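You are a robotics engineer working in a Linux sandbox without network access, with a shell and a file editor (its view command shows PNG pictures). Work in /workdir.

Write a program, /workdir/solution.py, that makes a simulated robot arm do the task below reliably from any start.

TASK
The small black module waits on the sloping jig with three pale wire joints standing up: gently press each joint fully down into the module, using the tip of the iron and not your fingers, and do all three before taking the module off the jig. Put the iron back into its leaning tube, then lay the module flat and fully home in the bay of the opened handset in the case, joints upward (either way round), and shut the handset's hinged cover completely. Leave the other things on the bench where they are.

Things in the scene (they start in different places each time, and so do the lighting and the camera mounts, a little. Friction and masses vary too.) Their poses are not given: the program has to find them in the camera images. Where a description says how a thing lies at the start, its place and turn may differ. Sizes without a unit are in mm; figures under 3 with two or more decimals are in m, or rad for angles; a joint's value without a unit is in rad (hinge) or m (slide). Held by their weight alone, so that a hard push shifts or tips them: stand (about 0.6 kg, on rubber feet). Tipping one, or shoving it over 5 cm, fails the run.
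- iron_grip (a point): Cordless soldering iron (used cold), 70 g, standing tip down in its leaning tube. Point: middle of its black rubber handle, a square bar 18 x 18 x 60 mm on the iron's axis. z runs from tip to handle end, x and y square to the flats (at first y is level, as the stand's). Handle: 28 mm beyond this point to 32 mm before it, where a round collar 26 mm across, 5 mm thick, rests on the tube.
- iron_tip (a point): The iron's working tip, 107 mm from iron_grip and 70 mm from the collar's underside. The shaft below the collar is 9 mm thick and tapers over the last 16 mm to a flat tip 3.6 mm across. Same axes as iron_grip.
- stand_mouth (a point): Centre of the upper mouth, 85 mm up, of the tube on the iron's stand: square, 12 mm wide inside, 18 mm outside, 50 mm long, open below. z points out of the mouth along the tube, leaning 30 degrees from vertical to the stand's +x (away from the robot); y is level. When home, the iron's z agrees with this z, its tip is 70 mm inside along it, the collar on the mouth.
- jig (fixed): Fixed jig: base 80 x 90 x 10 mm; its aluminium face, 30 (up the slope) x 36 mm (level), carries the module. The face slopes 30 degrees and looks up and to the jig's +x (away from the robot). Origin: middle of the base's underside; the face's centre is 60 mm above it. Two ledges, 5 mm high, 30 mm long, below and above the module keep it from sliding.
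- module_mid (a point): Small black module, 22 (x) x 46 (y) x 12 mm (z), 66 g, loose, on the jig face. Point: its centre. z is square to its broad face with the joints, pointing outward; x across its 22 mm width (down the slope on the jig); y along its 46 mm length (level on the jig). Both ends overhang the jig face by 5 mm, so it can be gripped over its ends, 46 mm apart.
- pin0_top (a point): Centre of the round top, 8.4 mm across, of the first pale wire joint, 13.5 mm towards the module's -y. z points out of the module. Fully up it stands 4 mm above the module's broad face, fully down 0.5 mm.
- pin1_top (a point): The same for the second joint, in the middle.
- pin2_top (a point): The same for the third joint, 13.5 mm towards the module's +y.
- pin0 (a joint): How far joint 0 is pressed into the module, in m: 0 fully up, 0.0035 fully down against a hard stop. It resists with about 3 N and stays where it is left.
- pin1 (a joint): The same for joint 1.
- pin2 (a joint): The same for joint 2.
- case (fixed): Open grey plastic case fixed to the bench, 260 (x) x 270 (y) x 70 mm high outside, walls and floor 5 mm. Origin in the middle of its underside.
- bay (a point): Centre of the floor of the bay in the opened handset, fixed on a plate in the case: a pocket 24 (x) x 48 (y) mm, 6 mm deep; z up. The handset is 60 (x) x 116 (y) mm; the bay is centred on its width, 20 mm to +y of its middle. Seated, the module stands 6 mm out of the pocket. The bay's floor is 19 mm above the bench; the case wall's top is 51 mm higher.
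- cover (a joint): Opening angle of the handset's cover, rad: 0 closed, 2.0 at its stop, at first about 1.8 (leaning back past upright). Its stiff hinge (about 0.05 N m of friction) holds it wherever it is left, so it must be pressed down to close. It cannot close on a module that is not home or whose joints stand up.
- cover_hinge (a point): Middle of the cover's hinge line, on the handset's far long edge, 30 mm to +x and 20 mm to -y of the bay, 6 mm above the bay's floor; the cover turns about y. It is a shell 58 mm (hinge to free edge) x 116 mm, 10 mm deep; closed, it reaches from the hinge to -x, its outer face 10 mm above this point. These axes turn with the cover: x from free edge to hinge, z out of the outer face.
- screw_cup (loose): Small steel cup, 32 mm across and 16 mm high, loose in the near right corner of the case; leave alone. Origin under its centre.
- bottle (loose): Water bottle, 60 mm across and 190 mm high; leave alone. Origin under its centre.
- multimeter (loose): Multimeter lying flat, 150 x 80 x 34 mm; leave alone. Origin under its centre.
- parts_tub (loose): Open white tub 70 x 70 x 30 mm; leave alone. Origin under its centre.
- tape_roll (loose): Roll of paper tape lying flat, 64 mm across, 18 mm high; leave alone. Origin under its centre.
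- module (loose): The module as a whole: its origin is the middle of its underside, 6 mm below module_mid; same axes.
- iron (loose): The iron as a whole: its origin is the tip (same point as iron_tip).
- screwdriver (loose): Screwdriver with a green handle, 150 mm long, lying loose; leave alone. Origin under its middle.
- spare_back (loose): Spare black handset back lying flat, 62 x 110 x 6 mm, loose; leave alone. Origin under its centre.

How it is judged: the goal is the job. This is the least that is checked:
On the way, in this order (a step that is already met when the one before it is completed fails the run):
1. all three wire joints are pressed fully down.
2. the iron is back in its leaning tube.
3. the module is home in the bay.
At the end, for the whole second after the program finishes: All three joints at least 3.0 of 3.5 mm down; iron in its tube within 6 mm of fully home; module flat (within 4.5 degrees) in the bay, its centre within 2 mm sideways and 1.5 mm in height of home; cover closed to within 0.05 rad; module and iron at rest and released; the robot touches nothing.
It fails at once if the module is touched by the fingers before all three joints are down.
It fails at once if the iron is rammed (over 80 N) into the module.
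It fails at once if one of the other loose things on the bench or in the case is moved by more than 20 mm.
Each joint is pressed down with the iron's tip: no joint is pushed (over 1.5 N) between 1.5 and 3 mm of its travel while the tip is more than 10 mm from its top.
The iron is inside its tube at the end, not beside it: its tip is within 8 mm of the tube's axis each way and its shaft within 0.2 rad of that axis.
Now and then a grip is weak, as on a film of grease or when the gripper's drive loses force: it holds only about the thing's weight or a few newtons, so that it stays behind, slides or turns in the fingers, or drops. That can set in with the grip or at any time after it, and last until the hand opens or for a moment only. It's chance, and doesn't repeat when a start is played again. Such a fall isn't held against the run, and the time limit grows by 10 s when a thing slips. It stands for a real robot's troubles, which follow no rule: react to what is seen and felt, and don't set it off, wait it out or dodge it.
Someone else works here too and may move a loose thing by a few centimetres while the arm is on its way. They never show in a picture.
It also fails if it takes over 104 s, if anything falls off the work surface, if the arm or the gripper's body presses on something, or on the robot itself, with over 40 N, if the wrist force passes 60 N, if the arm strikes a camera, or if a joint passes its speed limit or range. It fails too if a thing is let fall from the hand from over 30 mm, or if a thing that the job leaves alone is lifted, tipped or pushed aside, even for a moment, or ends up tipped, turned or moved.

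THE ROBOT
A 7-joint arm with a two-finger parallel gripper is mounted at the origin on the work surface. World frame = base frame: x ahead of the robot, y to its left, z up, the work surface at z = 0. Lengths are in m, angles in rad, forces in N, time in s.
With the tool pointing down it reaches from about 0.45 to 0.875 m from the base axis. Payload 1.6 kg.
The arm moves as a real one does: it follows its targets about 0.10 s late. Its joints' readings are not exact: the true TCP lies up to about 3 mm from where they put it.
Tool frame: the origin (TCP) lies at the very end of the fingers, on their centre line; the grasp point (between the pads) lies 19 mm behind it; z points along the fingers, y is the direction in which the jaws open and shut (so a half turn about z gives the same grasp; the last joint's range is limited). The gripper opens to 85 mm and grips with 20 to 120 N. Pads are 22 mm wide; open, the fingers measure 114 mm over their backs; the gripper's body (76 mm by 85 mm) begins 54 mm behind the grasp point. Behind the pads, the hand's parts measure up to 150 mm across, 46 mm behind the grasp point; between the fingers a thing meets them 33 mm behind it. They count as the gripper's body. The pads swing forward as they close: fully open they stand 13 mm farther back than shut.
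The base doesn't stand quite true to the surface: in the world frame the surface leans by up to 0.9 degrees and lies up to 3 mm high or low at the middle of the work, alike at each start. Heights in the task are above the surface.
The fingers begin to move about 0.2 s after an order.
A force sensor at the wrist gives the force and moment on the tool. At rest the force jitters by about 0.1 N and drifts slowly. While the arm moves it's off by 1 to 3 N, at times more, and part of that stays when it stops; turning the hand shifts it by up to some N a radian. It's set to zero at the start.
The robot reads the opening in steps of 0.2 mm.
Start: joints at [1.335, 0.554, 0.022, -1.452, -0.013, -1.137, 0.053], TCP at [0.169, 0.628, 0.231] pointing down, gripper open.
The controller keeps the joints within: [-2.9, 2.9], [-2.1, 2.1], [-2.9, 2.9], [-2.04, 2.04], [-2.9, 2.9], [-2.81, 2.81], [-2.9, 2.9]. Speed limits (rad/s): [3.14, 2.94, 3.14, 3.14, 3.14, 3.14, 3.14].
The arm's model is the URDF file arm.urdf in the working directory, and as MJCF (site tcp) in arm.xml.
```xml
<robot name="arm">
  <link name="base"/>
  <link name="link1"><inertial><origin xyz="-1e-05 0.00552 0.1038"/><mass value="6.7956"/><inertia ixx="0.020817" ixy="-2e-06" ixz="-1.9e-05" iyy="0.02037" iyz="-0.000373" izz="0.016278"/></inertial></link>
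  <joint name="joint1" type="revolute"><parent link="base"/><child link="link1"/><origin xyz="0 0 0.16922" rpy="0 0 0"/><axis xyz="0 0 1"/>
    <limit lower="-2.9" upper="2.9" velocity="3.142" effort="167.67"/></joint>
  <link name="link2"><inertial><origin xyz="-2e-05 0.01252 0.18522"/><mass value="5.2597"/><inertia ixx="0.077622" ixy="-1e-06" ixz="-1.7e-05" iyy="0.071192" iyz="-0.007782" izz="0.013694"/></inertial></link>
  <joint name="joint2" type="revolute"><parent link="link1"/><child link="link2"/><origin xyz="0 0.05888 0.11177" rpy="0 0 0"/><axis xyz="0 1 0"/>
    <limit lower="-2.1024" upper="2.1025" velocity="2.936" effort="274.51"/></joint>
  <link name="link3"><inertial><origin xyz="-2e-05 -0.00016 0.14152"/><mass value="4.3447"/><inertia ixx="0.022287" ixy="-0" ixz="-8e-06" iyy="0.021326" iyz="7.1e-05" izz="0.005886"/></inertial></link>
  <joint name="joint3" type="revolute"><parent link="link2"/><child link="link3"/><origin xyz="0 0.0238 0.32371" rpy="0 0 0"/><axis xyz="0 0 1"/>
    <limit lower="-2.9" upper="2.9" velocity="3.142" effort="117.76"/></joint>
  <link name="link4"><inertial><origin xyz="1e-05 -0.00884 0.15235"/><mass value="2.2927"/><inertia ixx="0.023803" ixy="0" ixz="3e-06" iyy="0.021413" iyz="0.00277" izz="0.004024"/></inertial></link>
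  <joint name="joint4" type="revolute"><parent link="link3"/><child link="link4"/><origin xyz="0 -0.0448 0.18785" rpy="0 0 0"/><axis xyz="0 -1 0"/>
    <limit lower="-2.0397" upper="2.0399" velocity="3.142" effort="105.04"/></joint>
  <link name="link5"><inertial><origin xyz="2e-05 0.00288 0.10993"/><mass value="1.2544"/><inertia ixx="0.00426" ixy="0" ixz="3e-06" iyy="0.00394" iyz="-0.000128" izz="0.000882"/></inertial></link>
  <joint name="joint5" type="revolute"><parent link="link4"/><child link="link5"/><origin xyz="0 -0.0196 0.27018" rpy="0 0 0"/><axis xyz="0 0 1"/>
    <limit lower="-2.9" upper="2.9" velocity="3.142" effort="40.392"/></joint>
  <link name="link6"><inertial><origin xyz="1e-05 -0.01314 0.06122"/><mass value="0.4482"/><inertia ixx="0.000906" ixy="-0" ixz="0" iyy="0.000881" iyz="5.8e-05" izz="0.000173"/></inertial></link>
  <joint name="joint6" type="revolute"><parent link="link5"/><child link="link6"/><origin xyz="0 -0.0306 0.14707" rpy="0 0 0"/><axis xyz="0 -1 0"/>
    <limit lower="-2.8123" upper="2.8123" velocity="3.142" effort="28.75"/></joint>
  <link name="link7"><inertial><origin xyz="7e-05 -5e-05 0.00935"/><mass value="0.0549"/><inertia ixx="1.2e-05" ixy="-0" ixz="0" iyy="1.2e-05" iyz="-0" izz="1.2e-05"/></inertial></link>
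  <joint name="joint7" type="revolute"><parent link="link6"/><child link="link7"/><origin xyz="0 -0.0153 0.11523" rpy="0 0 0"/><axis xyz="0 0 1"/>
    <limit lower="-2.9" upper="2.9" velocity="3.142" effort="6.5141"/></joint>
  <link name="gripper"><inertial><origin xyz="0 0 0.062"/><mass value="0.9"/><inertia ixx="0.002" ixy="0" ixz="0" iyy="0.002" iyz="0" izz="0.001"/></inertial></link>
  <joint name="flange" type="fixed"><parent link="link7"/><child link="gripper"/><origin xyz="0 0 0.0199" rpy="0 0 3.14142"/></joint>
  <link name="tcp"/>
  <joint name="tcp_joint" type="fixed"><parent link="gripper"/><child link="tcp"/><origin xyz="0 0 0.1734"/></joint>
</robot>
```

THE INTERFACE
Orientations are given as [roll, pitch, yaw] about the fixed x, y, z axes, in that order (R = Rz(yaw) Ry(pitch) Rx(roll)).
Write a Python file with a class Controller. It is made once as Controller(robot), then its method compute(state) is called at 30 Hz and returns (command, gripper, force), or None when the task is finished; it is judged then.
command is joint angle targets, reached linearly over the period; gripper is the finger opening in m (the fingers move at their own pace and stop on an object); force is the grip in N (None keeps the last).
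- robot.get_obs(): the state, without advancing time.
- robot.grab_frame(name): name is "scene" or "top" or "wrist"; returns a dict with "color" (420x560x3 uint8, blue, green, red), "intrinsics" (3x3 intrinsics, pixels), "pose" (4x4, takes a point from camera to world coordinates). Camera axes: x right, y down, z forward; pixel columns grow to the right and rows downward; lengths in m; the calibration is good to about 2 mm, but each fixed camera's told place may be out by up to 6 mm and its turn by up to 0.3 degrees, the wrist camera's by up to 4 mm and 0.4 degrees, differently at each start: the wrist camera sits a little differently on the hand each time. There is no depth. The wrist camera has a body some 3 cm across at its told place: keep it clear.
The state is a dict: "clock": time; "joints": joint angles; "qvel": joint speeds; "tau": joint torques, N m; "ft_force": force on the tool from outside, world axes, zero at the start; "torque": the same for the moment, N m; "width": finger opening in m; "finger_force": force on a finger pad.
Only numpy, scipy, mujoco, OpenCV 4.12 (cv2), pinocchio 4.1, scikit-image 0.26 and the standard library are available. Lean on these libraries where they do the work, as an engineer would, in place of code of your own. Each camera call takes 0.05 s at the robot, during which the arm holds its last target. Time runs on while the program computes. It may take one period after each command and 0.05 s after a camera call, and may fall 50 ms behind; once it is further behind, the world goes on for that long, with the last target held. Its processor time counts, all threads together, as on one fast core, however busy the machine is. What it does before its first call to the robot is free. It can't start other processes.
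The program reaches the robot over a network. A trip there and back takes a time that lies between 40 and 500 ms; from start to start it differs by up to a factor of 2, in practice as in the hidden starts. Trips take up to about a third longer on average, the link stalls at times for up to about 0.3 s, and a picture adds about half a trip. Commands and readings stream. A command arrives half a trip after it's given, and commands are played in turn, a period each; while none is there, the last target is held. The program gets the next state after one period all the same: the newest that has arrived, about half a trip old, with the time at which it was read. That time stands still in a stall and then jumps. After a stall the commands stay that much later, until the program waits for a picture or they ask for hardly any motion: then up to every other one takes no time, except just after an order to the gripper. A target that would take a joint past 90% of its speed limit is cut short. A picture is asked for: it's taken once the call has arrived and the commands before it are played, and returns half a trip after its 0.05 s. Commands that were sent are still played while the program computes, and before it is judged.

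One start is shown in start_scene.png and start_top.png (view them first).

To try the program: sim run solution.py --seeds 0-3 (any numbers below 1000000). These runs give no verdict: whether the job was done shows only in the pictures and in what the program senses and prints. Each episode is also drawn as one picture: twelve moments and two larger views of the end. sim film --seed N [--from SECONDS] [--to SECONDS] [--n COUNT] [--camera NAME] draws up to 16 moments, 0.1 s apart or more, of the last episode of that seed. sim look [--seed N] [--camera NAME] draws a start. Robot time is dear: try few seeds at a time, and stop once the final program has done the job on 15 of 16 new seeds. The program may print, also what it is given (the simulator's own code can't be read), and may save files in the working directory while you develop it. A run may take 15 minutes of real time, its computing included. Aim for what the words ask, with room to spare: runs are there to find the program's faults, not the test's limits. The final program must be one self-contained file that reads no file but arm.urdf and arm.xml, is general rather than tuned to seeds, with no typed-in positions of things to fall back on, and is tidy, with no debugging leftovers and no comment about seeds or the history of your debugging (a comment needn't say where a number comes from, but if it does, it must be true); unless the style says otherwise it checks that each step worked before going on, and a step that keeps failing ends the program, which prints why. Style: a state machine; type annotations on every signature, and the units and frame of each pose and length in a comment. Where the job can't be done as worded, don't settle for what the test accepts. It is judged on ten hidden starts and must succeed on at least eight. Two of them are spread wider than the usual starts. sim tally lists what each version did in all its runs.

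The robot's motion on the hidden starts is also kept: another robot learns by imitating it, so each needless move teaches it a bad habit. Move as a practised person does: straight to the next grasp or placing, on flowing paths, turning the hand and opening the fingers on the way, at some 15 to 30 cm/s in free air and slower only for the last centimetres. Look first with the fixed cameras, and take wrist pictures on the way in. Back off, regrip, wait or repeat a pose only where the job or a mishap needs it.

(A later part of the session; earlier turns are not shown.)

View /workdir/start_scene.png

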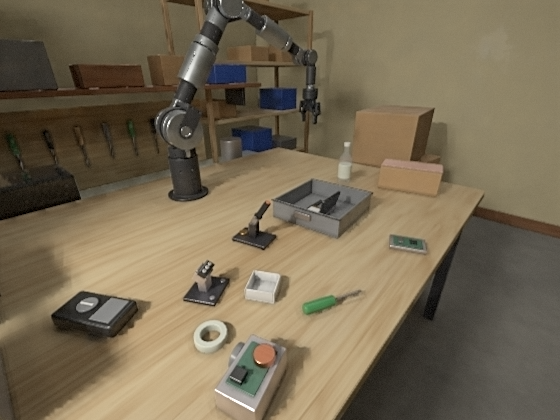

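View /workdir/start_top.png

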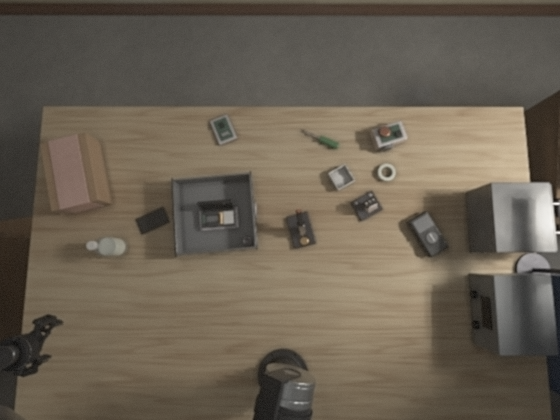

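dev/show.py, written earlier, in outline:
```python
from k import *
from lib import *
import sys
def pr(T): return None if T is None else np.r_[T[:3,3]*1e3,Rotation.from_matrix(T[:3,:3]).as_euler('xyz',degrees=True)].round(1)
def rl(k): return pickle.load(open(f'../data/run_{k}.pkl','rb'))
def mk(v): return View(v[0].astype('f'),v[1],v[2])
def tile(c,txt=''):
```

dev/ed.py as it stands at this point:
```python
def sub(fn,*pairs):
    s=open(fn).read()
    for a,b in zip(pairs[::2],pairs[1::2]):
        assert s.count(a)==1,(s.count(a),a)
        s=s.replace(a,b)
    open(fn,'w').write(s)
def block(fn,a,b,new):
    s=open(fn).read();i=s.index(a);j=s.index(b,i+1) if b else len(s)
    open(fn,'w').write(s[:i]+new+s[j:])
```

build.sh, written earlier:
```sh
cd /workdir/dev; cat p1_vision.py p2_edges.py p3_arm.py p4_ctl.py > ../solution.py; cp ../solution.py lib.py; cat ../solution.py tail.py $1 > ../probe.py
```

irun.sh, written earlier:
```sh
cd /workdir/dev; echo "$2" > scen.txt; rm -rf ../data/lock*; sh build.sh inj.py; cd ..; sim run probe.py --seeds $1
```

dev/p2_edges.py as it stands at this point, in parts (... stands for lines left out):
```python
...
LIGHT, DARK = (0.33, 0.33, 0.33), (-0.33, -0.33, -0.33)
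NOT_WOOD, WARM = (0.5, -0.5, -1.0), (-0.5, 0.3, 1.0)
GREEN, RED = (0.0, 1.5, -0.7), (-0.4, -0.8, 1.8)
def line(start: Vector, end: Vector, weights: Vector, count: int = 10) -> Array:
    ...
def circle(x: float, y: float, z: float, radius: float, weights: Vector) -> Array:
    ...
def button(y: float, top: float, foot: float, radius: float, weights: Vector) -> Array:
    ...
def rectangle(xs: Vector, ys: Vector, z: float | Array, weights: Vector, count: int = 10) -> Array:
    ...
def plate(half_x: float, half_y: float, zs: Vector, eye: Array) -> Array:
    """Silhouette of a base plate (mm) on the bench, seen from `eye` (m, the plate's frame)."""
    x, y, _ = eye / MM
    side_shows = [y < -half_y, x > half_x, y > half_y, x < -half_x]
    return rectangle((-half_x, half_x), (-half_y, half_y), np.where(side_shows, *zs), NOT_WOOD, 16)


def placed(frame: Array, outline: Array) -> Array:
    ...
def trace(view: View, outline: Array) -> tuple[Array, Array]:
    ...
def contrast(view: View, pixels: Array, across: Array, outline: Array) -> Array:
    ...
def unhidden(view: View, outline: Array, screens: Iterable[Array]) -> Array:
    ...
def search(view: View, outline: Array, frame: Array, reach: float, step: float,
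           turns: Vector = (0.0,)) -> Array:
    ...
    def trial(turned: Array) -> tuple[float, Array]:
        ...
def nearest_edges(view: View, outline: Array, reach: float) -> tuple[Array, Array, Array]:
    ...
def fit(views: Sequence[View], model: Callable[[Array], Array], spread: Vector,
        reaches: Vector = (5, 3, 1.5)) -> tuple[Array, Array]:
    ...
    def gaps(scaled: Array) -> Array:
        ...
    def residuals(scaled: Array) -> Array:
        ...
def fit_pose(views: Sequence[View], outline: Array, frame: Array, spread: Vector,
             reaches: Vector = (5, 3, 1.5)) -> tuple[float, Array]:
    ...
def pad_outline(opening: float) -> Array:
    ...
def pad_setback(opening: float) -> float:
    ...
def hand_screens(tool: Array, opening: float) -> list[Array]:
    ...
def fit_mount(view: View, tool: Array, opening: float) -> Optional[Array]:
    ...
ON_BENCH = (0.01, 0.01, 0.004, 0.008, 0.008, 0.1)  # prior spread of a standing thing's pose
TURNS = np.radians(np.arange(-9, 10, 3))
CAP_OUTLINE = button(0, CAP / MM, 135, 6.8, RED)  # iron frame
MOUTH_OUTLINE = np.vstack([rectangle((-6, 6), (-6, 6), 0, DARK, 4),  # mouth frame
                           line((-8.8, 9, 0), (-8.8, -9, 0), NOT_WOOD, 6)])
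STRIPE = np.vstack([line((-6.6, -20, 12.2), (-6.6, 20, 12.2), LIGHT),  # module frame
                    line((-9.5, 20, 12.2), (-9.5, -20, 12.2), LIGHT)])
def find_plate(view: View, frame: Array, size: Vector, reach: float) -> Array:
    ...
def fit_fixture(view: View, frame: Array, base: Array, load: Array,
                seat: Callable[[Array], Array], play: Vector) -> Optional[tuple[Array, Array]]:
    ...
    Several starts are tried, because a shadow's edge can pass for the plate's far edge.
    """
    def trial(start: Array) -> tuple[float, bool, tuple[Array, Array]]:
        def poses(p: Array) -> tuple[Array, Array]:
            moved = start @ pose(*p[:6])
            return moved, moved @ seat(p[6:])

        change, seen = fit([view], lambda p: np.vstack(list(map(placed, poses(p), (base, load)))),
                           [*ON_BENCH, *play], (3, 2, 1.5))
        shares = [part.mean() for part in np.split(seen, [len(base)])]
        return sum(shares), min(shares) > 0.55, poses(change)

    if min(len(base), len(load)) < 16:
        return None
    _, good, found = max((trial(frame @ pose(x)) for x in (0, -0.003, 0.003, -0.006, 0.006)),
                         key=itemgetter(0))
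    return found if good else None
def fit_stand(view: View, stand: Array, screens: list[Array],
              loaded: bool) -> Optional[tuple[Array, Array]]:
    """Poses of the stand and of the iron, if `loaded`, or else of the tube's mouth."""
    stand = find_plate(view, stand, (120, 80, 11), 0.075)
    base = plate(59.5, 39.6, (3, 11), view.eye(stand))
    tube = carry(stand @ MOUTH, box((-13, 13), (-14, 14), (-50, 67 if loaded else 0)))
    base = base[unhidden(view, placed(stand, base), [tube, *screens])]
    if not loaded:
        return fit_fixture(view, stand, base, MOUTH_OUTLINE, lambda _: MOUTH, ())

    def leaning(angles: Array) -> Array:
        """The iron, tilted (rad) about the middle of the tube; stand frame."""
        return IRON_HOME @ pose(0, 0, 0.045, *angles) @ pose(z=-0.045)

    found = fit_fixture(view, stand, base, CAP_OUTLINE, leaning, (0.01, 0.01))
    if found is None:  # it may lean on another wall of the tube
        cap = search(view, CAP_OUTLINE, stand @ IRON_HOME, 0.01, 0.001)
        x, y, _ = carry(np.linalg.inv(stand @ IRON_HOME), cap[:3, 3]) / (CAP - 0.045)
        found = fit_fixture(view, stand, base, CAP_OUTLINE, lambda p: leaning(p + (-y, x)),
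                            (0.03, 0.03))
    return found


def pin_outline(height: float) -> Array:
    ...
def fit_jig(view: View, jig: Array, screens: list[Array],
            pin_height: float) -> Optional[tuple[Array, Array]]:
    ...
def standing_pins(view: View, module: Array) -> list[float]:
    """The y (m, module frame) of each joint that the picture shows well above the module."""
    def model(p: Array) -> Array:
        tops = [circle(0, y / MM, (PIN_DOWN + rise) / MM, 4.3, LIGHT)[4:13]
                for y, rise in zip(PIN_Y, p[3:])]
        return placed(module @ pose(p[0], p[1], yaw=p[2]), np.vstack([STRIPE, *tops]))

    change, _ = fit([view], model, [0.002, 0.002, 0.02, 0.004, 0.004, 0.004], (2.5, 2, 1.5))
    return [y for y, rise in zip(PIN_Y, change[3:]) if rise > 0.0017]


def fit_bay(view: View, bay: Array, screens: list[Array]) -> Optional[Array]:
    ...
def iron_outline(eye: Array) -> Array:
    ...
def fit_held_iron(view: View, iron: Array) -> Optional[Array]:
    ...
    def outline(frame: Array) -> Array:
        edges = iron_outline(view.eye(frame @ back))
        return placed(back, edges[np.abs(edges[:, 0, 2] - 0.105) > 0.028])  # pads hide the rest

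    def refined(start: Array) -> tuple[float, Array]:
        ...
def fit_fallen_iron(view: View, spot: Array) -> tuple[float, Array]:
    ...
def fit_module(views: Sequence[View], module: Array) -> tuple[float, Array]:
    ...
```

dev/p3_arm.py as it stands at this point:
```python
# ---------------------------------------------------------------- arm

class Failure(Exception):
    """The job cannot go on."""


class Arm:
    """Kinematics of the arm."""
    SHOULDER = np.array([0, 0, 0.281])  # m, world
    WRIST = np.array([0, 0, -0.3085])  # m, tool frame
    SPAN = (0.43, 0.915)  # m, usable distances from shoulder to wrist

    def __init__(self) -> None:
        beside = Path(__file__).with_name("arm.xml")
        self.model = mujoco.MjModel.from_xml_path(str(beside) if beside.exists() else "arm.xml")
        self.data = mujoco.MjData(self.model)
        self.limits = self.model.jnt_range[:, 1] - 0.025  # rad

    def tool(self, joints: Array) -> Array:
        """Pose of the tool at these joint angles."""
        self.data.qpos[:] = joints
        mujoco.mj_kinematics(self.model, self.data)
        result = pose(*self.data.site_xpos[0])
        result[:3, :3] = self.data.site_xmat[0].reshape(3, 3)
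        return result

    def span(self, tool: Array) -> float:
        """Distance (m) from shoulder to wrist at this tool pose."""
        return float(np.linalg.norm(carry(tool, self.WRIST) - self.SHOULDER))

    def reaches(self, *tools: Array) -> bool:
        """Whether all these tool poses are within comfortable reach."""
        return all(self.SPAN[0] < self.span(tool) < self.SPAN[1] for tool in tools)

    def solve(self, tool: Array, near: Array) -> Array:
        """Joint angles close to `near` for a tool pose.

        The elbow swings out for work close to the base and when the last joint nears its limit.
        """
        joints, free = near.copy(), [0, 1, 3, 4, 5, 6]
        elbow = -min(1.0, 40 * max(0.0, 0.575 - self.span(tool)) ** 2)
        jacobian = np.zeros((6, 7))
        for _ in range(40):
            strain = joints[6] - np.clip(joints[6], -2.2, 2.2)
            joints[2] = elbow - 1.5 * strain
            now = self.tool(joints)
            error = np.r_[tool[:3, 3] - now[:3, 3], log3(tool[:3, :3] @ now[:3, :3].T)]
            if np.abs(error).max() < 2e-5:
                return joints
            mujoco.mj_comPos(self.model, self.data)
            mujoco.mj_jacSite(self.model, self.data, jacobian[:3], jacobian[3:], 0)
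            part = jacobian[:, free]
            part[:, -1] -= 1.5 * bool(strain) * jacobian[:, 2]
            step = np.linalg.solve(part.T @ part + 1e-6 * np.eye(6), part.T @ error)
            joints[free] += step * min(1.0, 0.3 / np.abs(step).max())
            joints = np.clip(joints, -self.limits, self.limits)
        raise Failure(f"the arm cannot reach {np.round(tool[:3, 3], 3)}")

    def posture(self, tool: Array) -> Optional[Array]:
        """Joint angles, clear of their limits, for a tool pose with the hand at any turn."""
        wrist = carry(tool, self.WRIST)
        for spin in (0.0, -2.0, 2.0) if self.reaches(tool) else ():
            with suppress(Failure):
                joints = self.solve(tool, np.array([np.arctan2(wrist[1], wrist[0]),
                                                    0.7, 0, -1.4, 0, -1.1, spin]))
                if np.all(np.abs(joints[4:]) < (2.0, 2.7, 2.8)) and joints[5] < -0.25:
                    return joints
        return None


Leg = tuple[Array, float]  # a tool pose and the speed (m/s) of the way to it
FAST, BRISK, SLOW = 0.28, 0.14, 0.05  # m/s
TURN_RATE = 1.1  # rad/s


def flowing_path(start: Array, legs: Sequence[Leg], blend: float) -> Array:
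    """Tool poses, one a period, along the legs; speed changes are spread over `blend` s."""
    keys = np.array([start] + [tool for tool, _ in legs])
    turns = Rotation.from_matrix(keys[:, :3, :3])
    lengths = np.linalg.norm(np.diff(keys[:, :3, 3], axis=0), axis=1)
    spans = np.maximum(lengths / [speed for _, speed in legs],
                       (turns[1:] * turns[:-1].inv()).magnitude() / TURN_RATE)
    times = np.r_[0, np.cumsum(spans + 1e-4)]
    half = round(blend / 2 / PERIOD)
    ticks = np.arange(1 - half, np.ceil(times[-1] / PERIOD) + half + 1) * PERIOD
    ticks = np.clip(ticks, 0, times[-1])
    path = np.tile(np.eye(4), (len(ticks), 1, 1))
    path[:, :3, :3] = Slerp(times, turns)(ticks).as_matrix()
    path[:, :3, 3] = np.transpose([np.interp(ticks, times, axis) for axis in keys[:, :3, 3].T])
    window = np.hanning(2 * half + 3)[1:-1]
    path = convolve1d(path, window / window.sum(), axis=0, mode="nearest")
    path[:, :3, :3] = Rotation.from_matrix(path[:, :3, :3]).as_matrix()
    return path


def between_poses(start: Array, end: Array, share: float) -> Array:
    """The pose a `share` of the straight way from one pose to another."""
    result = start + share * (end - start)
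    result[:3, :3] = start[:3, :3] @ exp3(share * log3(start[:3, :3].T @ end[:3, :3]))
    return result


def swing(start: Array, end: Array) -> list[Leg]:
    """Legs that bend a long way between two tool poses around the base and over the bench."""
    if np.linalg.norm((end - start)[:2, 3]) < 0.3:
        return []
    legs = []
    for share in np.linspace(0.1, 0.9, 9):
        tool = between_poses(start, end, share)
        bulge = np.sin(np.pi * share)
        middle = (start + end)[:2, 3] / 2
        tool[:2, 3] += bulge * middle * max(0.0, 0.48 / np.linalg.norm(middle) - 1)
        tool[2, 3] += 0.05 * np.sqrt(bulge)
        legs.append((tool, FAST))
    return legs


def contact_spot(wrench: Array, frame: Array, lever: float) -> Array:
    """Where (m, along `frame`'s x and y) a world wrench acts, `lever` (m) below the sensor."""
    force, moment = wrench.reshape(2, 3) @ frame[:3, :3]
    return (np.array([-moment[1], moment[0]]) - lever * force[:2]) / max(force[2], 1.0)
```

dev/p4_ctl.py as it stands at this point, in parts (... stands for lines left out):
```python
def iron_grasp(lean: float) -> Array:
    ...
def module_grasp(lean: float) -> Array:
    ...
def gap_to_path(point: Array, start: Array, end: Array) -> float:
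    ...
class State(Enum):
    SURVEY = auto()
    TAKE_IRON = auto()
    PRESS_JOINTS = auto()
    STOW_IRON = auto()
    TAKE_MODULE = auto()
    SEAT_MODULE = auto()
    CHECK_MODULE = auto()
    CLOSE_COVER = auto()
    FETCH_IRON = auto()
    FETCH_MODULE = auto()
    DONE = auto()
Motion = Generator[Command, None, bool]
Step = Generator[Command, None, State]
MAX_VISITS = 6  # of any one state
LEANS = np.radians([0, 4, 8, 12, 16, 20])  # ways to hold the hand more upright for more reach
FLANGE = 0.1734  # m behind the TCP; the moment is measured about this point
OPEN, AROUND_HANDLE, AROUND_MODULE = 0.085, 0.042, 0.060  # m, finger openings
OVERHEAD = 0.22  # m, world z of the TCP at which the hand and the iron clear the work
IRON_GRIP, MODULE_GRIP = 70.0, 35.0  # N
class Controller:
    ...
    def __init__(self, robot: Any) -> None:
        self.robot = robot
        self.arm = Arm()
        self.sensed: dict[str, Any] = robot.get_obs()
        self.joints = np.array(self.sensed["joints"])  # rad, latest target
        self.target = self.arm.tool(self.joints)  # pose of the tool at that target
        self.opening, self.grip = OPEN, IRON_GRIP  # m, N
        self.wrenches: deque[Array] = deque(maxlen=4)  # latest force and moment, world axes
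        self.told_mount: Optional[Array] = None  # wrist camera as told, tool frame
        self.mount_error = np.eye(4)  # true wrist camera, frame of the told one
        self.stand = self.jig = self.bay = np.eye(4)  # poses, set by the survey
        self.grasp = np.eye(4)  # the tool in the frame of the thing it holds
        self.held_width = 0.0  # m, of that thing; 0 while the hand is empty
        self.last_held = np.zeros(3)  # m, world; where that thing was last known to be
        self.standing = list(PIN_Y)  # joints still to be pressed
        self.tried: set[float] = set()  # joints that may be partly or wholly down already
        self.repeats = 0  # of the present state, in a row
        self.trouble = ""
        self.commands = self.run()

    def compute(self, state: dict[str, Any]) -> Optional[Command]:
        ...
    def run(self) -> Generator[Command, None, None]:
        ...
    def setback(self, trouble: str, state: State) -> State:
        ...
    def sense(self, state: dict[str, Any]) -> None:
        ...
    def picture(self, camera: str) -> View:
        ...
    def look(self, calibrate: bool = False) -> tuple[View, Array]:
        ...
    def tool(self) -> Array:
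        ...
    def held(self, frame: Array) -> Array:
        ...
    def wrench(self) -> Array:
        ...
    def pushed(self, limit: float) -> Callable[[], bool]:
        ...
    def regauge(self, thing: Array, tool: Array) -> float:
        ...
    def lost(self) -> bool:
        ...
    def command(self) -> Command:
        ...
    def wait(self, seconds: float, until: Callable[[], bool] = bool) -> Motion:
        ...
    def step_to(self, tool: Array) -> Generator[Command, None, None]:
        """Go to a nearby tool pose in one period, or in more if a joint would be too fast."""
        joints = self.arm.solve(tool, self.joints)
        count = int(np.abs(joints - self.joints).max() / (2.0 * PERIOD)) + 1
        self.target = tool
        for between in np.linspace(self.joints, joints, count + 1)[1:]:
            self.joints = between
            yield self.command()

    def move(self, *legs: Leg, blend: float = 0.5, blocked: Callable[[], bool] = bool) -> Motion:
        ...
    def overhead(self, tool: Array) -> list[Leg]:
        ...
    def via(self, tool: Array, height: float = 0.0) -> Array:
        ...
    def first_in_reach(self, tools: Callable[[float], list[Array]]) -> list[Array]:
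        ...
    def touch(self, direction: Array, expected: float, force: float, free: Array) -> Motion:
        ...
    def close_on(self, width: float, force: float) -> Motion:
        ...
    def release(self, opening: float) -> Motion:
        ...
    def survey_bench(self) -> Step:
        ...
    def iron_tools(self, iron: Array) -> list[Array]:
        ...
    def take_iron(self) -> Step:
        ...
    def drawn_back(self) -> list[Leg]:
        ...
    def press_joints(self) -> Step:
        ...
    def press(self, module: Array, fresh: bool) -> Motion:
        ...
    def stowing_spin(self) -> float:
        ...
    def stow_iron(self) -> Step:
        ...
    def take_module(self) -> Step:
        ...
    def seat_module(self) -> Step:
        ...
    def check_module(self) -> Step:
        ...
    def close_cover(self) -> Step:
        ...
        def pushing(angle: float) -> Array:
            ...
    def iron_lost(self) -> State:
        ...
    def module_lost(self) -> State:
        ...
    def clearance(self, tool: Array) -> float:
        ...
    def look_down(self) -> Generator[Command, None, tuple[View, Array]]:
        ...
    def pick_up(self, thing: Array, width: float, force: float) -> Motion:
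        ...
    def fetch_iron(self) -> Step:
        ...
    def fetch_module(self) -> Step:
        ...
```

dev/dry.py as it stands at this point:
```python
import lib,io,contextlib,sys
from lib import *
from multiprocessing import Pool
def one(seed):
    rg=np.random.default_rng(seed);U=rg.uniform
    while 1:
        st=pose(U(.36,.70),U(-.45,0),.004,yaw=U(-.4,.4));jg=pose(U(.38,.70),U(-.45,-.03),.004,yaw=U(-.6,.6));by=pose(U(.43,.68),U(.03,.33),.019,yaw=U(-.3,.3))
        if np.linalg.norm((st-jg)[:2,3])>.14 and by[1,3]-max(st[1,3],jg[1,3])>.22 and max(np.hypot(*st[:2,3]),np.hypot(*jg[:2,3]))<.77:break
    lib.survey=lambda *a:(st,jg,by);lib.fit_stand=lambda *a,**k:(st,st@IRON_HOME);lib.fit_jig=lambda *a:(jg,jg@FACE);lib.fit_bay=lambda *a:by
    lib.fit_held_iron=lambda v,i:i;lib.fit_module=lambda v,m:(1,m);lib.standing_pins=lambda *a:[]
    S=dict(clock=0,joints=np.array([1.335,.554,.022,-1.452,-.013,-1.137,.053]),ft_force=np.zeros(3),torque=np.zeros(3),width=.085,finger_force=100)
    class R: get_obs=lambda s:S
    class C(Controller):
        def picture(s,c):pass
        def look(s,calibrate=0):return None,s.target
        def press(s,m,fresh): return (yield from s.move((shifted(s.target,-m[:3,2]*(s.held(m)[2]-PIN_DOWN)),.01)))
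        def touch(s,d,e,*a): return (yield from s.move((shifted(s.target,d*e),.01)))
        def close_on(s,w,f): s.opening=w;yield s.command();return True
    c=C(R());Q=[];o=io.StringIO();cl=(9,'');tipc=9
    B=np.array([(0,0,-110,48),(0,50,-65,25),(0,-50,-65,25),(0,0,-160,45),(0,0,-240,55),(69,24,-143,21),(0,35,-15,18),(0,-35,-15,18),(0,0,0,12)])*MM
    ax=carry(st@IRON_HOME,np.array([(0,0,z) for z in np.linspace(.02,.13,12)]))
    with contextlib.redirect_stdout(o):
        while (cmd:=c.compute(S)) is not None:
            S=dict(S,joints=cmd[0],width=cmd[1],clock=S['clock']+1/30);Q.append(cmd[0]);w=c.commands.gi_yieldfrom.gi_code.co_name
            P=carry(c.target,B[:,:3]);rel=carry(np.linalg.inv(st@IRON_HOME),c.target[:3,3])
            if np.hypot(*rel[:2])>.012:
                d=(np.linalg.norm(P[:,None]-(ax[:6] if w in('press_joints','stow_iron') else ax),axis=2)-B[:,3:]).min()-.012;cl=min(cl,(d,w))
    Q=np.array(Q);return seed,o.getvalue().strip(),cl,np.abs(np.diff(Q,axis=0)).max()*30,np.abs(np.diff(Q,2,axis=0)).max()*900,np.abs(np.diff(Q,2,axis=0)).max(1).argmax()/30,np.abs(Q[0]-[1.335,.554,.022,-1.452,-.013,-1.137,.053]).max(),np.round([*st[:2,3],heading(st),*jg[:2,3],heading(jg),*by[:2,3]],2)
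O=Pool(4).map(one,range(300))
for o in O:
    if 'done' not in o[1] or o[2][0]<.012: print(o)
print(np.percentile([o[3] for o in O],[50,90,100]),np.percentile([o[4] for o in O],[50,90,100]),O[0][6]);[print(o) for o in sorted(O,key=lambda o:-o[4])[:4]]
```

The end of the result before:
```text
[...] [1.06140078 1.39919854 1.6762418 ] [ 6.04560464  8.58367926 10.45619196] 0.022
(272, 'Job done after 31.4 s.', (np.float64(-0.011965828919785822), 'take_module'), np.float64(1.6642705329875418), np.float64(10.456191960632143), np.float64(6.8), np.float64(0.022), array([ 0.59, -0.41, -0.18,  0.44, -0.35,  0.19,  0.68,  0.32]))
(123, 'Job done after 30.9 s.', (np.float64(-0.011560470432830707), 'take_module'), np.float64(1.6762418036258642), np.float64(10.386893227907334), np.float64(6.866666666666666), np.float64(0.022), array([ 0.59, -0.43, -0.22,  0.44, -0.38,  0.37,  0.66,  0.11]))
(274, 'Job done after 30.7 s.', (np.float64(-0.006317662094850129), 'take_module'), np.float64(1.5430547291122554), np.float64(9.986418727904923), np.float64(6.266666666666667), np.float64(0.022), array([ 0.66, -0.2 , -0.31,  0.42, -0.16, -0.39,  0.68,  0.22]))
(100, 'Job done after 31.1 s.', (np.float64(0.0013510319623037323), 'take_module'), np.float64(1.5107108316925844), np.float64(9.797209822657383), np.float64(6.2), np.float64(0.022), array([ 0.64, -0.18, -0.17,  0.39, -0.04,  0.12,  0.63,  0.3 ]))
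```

```bash
cd /workdir/dev; export OMP_NUM_THREADS=1 OPENBLAS_NUM_THREADS=1; python -c "
from show import *
import lib
f0=lib.fit;ims=[]
def f(vs,m,*a):
    r=f0(vs,m,*a)
    if len(r[0])==8: print((r[0]*1e3).round(1),r[1][:-16].mean().round(2),r[1][-16:].mean());ims.append(over(vs[0],[m(r[0])],(250,190),90,2))
    return r
lib.fit=f
for k,j in ((3,2),(7,2)):
  n,v,a,b,kw,r=rl(k)[2][j];v=mk(v);print(pr(r[0]));print(pr(fit_stand(v,a,*b,**kw)[0]))
cv2.imwrite('../pics/a.png',grid(ims,5))
"
```

View /workdir/pics/a.png

```text
[ 449.7 -380.1    4.9   -0.1   -0.     6.5]
[ -1.8  -0.5   0.2  -0.6   2.6   8.6   3.2 -11.1] 0.89 0.875
[  1.2  -0.5   0.2  -0.5   2.4   9.2   3.2 -11.5] 0.89 0.9375
[ -4.9  -0.5   0.1  -1.4   6.4   9.8   5.2 -15.5] 1.0 0.9375
[ 1.4 -0.5  0.  -2.6  8.8  8.   2.6 -4.8] 0.85 0.9375
[-5.7 -0.4 -0.2  0.3 -1.7 10.5 -2.2 -3.2] 0.83 0.5625
[ 449.6 -380.2    5.3   -0.3    0.5    6.6]
[463.2 -28.1   2.2  -0.3   0.5   4.4]
[-2.8 -0.3 -0.4 -6.4  7.9 -1.  -0.5 -4.3] 1.0 0.8125
[ 0.1 -0.3 -0.4 -6.   7.8 -1.  -0.9 -4.5] 1.0 0.8125
[ -3.   -0.2  -0.3  -4.    3.6  -1.6  -3.1 -11.6] 0.87 0.9375
[ 3.2 -0.3 -0.3 -6.6  7.3 -0.8 -1.  -4.6] 1.0 0.8125
[-3.8 -0.2 -0.5 -3.6 -7.8 -2.1 -2.2 -9.1] 0.88 0.9375
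[468.3 -27.6   2.5  -0.3  -0.2   4.4]
```

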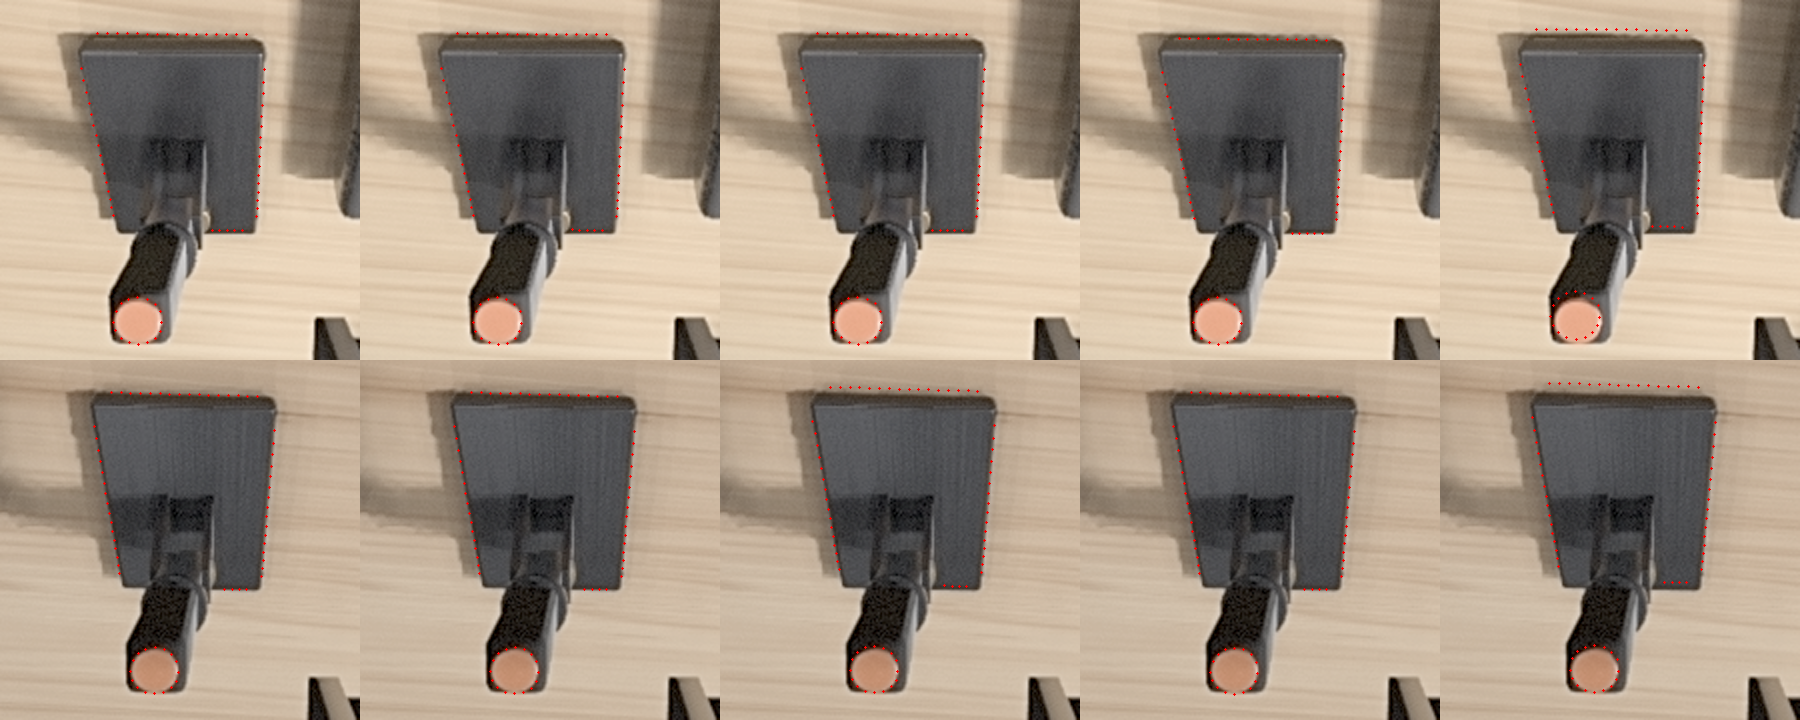

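```bash
cd /workdir/dev; export OMP_NUM_THREADS=1 OPENBLAS_NUM_THREADS=1; python - <<'E'
from ed import *
sub('p2_edges.py','''    return rectangle((-half_x, half_x), (-half_y, half_y), np.where(side_shows, *zs), NOT_WOOD, 16)
''','''    sides = rectangle((-half_x, half_x), (-half_y, half_y), np.where(side_shows, *zs), NOT_WOOD, 14)
    return np.vstack([sides, sides[-14:], sides[-14:]])  # little of the -x side shows: weight it
''','''        change, seen = fit([view], lambda p: np.vstack(list(map(placed, poses(p), (base, load)))),
                           [*ON_BENCH, *play], (3, 2, 1.5))
        shares = [part.mean() for part in np.split(seen, [len(base)])]
        return sum(shares), min(shares) > 0.55, poses(change)
''','''        def model(p: Array) -> Array:
            return np.vstack(list(map(placed, poses(p), (base, load))))

        change, seen = fit([view], model, [*ON_BENCH, *play], (3, 2, 1.5))
        strength = nearest_edges(view, model(change), 0.3)[2]
        good = all(part.mean() > 0.55 for part in np.split(seen, [len(base)]))
        return np.sqrt(np.maximum(strength, 0)).sum(), good, poses(change)
''',"leaning, (0.01, 0.01))","leaning, (0.01, 0.004))")
sub('p3_arm.py',"near: Array) -> Array:","near: Array, slack: float = 0.0) -> Array:","when the last joint nears its limit.\n","when the last joint nears its\n        limit; `slack` (rad) is added to that swing.\n","elbow = -min(1.0,","elbow = slack - min(1.0,")
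sub('p4_ctl.py',"        joints = self.arm.solve(tool, self.joints)\n","        self.slack *= 0.95\n        joints = self.arm.solve(tool, self.joints, self.slack)\n","        self.opening, self.grip = OPEN","        self.slack = self.joints[2]  # rad, what is left of the elbow's swing at the start\n        self.opening, self.grip = OPEN")
sub('dry.py',"if np.hypot(*rel[:2])>.012:","if abs(rel[1])>.006 or abs(rel[0])>.05:","<.012: print(o)","<.003: print(o[0],o[1],round(o[2][0],3),o[2][1],o[-1])",";[print(o) for o in sorted(O,key=lambda o:-o[4])[:4]]","")
E
sh build.sh; for n in fit_stand fit_jig; do python reg.py $n; done; python -c "
from show import *
for k in range(19):
  C=[c for c in rl(k)[2] if c[0]=='fit_stand'];A=[c for c in C if c[4]['loaded']][:1]+[c for c in C if not c[4]['loaded']][:1]
  if len(A)==2: a,b=[fit_stand(mk(c[1]),c[2],*c[3],**c[4])[0]@MOUTH for c in A];print(k,pr(np.linalg.inv(a)@b)[:3],end='; ')
"; python dry.py | tail -30
```

```text
fit_stand 54 median spread 0.10 time 0.10 [('12.32', 8, 0.0), ('12.34', 8, 0.0), ('15.16', 8, 0.0), ('15.18', 8, 0.0)]
fit_jig 40 median spread 0.09 time 0.10 []
0 [-0.6  0.1  1. ]; 1 [-1.2  0.1 -0.2]; 2 [-0.7 -0.5  1.1]; 3 [-1.6 -0.5  1.6]; 4 [-0.3  0.2  1. ]; 5 [-1.1 -0.7 -0. ]; 6 [-1.1 -0.2 -0.3]; 7 [-1.3 -0.5 -0. ]; 8 [-0.4 -0.4  0.8]; 9 [-0.9 -0.   0.1]; 11 [-1.2  0.2  0.3]; 12 [1.1 1.8 0.3]; 14 [0.5 1.7 0.2]; 15 [-0.6  0.3  0.9]; 16 [-0.5  0.3  0.3]; 17 [-0.3 -0.   0.6]; 18 [-0.5  0.1  0.9]; [1.06140054 1.399198   1.67624164] [ 6.04560464  8.58368007 10.45619215] 0.0011000000000000003
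```

```bash
cd /workdir/dev; export OMP_NUM_THREADS=1 OPENBLAS_NUM_THREADS=1; python - <<'E'
from ed import *
sub('p2_edges.py','''        return placed(back, edges[np.abs(edges[:, 0, 2] - 0.105) > 0.028])  # pads hide the rest
''','''        heights = edges[:, 0, 2]
        shown = np.abs(heights - 0.105) > 0.028  # the pads hide the handle's sides
        for corners, _ in IRON_SOLIDS[1:3]:  # collar and handle hide what lies beyond them
            shown &= (heights >= corners[:, 2].min() - MM) | unhidden(
                view, placed(frame @ back, edges), [carry(frame @ back, corners * (0.8, 0.8, 1))])
        return placed(back, edges[shown])
''')
E
cat >> inj.py <<'E'
    def first_in_reach(s,tools):
        w=sys._getframe(1).f_code.co_name
        return tools(np.radians(s.plan['L'+w])) if 'L'+w in s.plan else super().first_in_reach(tools)
    def survey_bench(s):
        r=yield from super().survey_bench();s.stand=s.stand@pose(*s.plan.get('moved',()))
        f=fit_bay;errs=list(s.plan.get('bay',()))
        globals()['fit_bay']=lambda *a:f(*a)@pose(*(errs.pop(0) if errs else ()))
        return r
    def touch(s,*a,**k):
        r=yield from super().touch(*a,**k)
        if 'seat' in s.log[-1][0] and s.plan.pop('letgo',0):
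            for i in range(12): yield s.joints,.06,30
            s.opening=.06;w=s.held_width;s.held_width=0;yield from s.move((s.target@pose(z=-.02),.1));s.held_width=w;s.opening=0;yield from s.wait(1)
        return r
E
sh irun.sh 16-18 "[dict(Liron_tools=18,Ltake_module=12,Lpress_joints=4),dict(moved=(.035,-.035,0,0,0,.15),bay=[(.0022,0)]),dict(Lpress_joints=16,moved=(-.04,.02),bay=[(-.005,.003)],letgo=1)]"
```

```text
seed 16: ran (52.2 s, 1.36 s of it while the program computed)
  peaks (forces smoothed over 0.04 s; joint_speed as a share of its limit): {'wrist_N': 18.23, 'joint_speed': 0.25}
  printed:
    PLAN {'moved': (0.035, -0.035, 0, 0, 0, 0.15), 'bay': [(0.0022, 0)]}
        fit_stand [-28.4  43.9   6.   -0.5   0.5 -10.2] [ 0.1 -0.2  0.  -0.2 -0.2  0. ] z 6.0
        fit_held_iron [ 0.   0.3 -0.3  0.1  0.7  0. ]  z 116.0
        fit_jig [0.2 4.9 5.9 0.  0.2 3.7] [ 1.1 -0.4 -0.   0.   0.   0. ] z 5.9
        press True [  0.09 -13.63  11.71] t 11.8
        press True [ 0.66  0.46 11.7 ] t 13.6
        press True [ 0.57 13.94 11.63] t 15.3
        fit_held_iron [-0.1  0.1 -0.5 -0.1 -0.1  0. ]  z 127.3
        fit_stand [13.6  0.7 14.1  1.3  0.1 -0.8] [-1.5  0.  69.9 -0.  -3.2  0. ] z 19.9
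    19.2 s: the iron does not slide into the tube; next STOW_IRON
        fit_held_iron [-0. -0. -0.  0. -0.  0.]  z 140.2
        fit_stand [-11.9  -1.2 -12.7  -1.1  -0.1   0.7] [-1.5 -0.  69.9 -0.  -3.2 -0. ] z 7.3
        touch True [  0.08  -0.06 -72.76] t 24.6
        fit_stand [-1.3 -0.1 -2.3 -0.1  0.3 -0.2] [ 0.1  0.2  0.   0.3 -0.1  0. ] z 5.0
        fit_jig [-0.1 -0.5 -0.8 -0.3  0.4  0.1] [ 0.6 -0.7 -0.  -0.   0.   0.1] z 5.2
        WEAK True 30.65 11.388536542654037 0.04556
    31.3 s: the module has left the fingers; next TAKE_MODULE
        WEAK False 31.2833 0.0 0.01071
        fit_jig [-0.  -0.  -0.  -0.1  0.2  0. ] [ 0.4 -1.  -0.  -0.   0.   0.2] z 5.1
        fit_module [ 0.2  0.2 -0.6  0.1 -0.1  0.5] seen 1.00 z 53.2
        fit_bay [-0.1  5.1 -0.7  0.3  0.1  0.1]  z 18.3
        touch True [0.76 0.28 5.39] t 39.4
        touch True [0.77 0.32 5.49] t 39.9
        touch True [-1.67  1.85  4.61] t 41.2
        touch True [-1.66  1.85  4.54] t 41.7
    42.0 s: the module catches on the bay's rim; next SEAT_MODULE
        fit_module [-0.1  0.  -0.1  0.1 -0.1  0.1] seen 1.00 z 52.9
        fit_bay [-2.4  0.   0.  -0.1  0.1  0.3]  z 18.3
        touch True [-0.   -0.02  0.18] t 44.9
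        fit_bay [-0.7 -0.3 -0.   0.3  0.3  0.1]  z 18.3
        fit_module [ 0.2  0.1 -0.2  0.  -0.  -1.1] seen 1.00 z 18.1
        touch True [-34.46  -0.04  11.28] t 49.5
    Job done after 50.2 s.
        saved 20
seed 17: ran (60.48 s, 2.51 s of it while the program computed)
  peaks (forces smoothed over 0.04 s; joint_speed as a share of its limit): {'wrist_N': 35.64, 'joint_speed': 0.43}
  printed:
    PLAN {'Lpress_joints': 16, 'moved': (-0.04, 0.02), 'bay': [(-0.005, 0.003)], 'letgo': 1}
        fit_stand [ 43.6 -26.6   3.4  -0.3   0.2   0.2] [-0.  -0.2  0.  -0.3  0.  -0. ] z 3.4
        WEAK True 7.9667 30.392886253539473 0.01751
        WEAK False 8.55 68.20096850395203 0.01649
        fit_held_iron [ -1.2  -0.4 -32.7  -0.1   0.8  -0. ]  z 86.1
        fit_jig [ 2.5 -6.7  2.4  0.1 -0.1  1. ] [ 1.   0.7  0.   0.   0.  -0.1] z 2.4
    9.9 s: the iron needs a fresh grip; next STOW_IRON
        fit_held_iron [-0.   0.4 -0.9  0.  -0.  -0. ]  z 122.4
        fit_stand [ 2.5  6.6  2.2 -0.1 -0.   4.2] [-1.5  0.  69.9 -0.  -3.2 -0. ] z 5.5
        touch True [  0.19  -0.15 -70.33] t 15.3
        fit_stand [ 0.3 -0.2 -0.8 -0.2  0.3 -0.1] [ 0. -0.  0. -0. -0. -0.] z 4.7
        fit_held_iron [-0.8 -0.1  1.1 -0.2  0.5  0. ]  z 119.0
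        fit_jig [ 2.6 -6.7  2.2  0.1 -0.1  1. ] [ 1.   0.6  0.   0.   0.  -0.1] z 2.2
        press True [ 0.38 13.52 13.15] t 23.9
        press True [ 0.37 -0.06 13.18] t 25.5
        press True [  0.28 -14.13  13.33] t 27.0
        fit_held_iron [ 0.   0.1 -0.9  0.  -0.2  0. ]  z 123.3
        fit_stand [ 0.4 -0.1  1.2  0.1 -0.4  0.1] [-1.5 -0.  69.9 -0.  -3.2  0. ] z 5.9
        touch True [  0.18  -0.03 -71.07] t 32.3
        fit_jig [ 0.2  0.1  0.6 -0.2  0.3 -0. ] [ 0.5  0.5  0.   0.   0.  -0.4] z 2.8
        fit_module [ 0.2  0.3  0.   0.  -0.1 -0. ] seen 1.00 z 54.1
        fit_bay [ 6.3 -6.8  0.7  0.1  0.3 -2. ]  z 19.7
        touch True [ 0.12 -0.08  4.78] t 40.4
        WEAK True 41.5583 0.0 0.06001000000000001
    42.6 s: the module has left the fingers; next FETCH_MODULE
        WEAK False 42.5583 0.0 0.0
        fit_module [-0.4 -0.8  1.6 -0.  -0.   4.1] seen 1.00 z 13.6
        fit_module [0.3 0.6 1.6 0.  0.  0.2] seen 1.00 z 13.6
        fit_module [-0.3 -0.4  1.6 -0.  -0.  -3.9] seen 1.00 z 13.6
        fit_module [ 0.3  0.3  1.6  0.   0.  -7.5] seen 1.00 z 13.6
        fit_module [0.6 1.  1.7 0.  0.  7.8] seen 1.00 z 13.7
        fit_module [ -0.5  -0.1   1.6  -0.   -0.  -10.7] seen 1.00 z 13.6
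        fit_module [-0.9  0.5  1.5 -0.  -0.  10.9] seen 1.00 z 13.5
        fit_module [-4.9 -1.2  0.5 -0.   0.  -1.6] seen 0.73 z 12.5
        fit_module [ 0.1  0.2  8.1  0.   0.  -1.7] seen 0.75 z 13.7
        fit_module [0.7 0.2 7.2 0.  0.  0. ] seen 0.99 z 20.8
        fit_module [0.4 0.5 2.2 0.  0.  0. ] seen 1.00 z 23.9
        fit_module [-0.   0.7 -3.5  0.   0.  -0. ] seen 1.00 z 26.1
        fit_module [-0.2  0.9 -8.5 -0.  -0.  -0.3] seen 0.98 z 29.2
        fit_module [ 0.6  0.3  0.6  0.  -0.  -0.3] seen 1.00 z 55.3
        fit_bay [ 4.9 -3.   0.   0.2  0.1 -0.1]  z 19.8
        touch True [-0.04 -0.03  1.02] t 53.1
        fit_bay [-0.3 -0.6 -0.1 -0.1  0.4  0. ]  z 19.7
        fit_module [ 0.3 -0.5  0.1  0.   0.  -0. ] seen 1.00 z 19.7
        touch True [-34.59  -0.2   10.9 ] t 57.8
    Job done after 58.6 s.
        saved 21
seed 18: ran (30.43 s, 1.45 s of it while the program computed)
  peaks (forces smoothed over 0.04 s; joint_speed as a share of its limit): {'wrist_N': 12.07, 'joint_speed': 0.39}
  printed:
    PLAN {'Liron_tools': 18, 'Ltake_module': 12, 'Lpress_joints': 4}
        fit_stand [-5.8 -3.7  1.7 -0.3  0.6  0.3] [-0.2 -0.3  0.  -0.4  0.3  0. ] z 1.7
        fit_held_iron [ 3.6 -0.3 -0.7 -0.3 -2.9 -0. ]  z 114.0
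        fit_jig [-7.7  0.6  3.2  0.1 -0.1 -0.3] [ 1.3  0.4 -0.   0.   0.   0.2] z 3.2
        press True [  0.28 -13.79  10.71] t 12.0
        press True [ 0.63 -0.04 10.63] t 13.8
        press True [ 0.86 13.46 10.55] t 15.5
        fit_held_iron [-1.   1.2 -1.   0.4  0.4 -0. ]  z 122.8
        fit_stand [ 1.4 -0.2  1.2 -0.3 -0.  -0.1] [-1.5  0.  69.9 -0.  -3.2  0. ] z 2.8
        touch True [  0.28  -0.11 -72.3 ] t 21.5
        fit_jig [-0.5 -0.7 -0.5 -0.1  0.3 -0.1] [ 1.   0.5 -0.  -0.   0.   0.2] z 2.7
    Giving up in SEAT_MODULE: the arm cannot reach [0.45 0.22 0.15].
        saved 19
seed 16 drawn, picture: /workdir/pics/film_40_16.png
seed 17 drawn, picture: /workdir/pics/film_40_17.png
seed 18 drawn, picture: /workdir/pics/film_40_18.png
3 run
```

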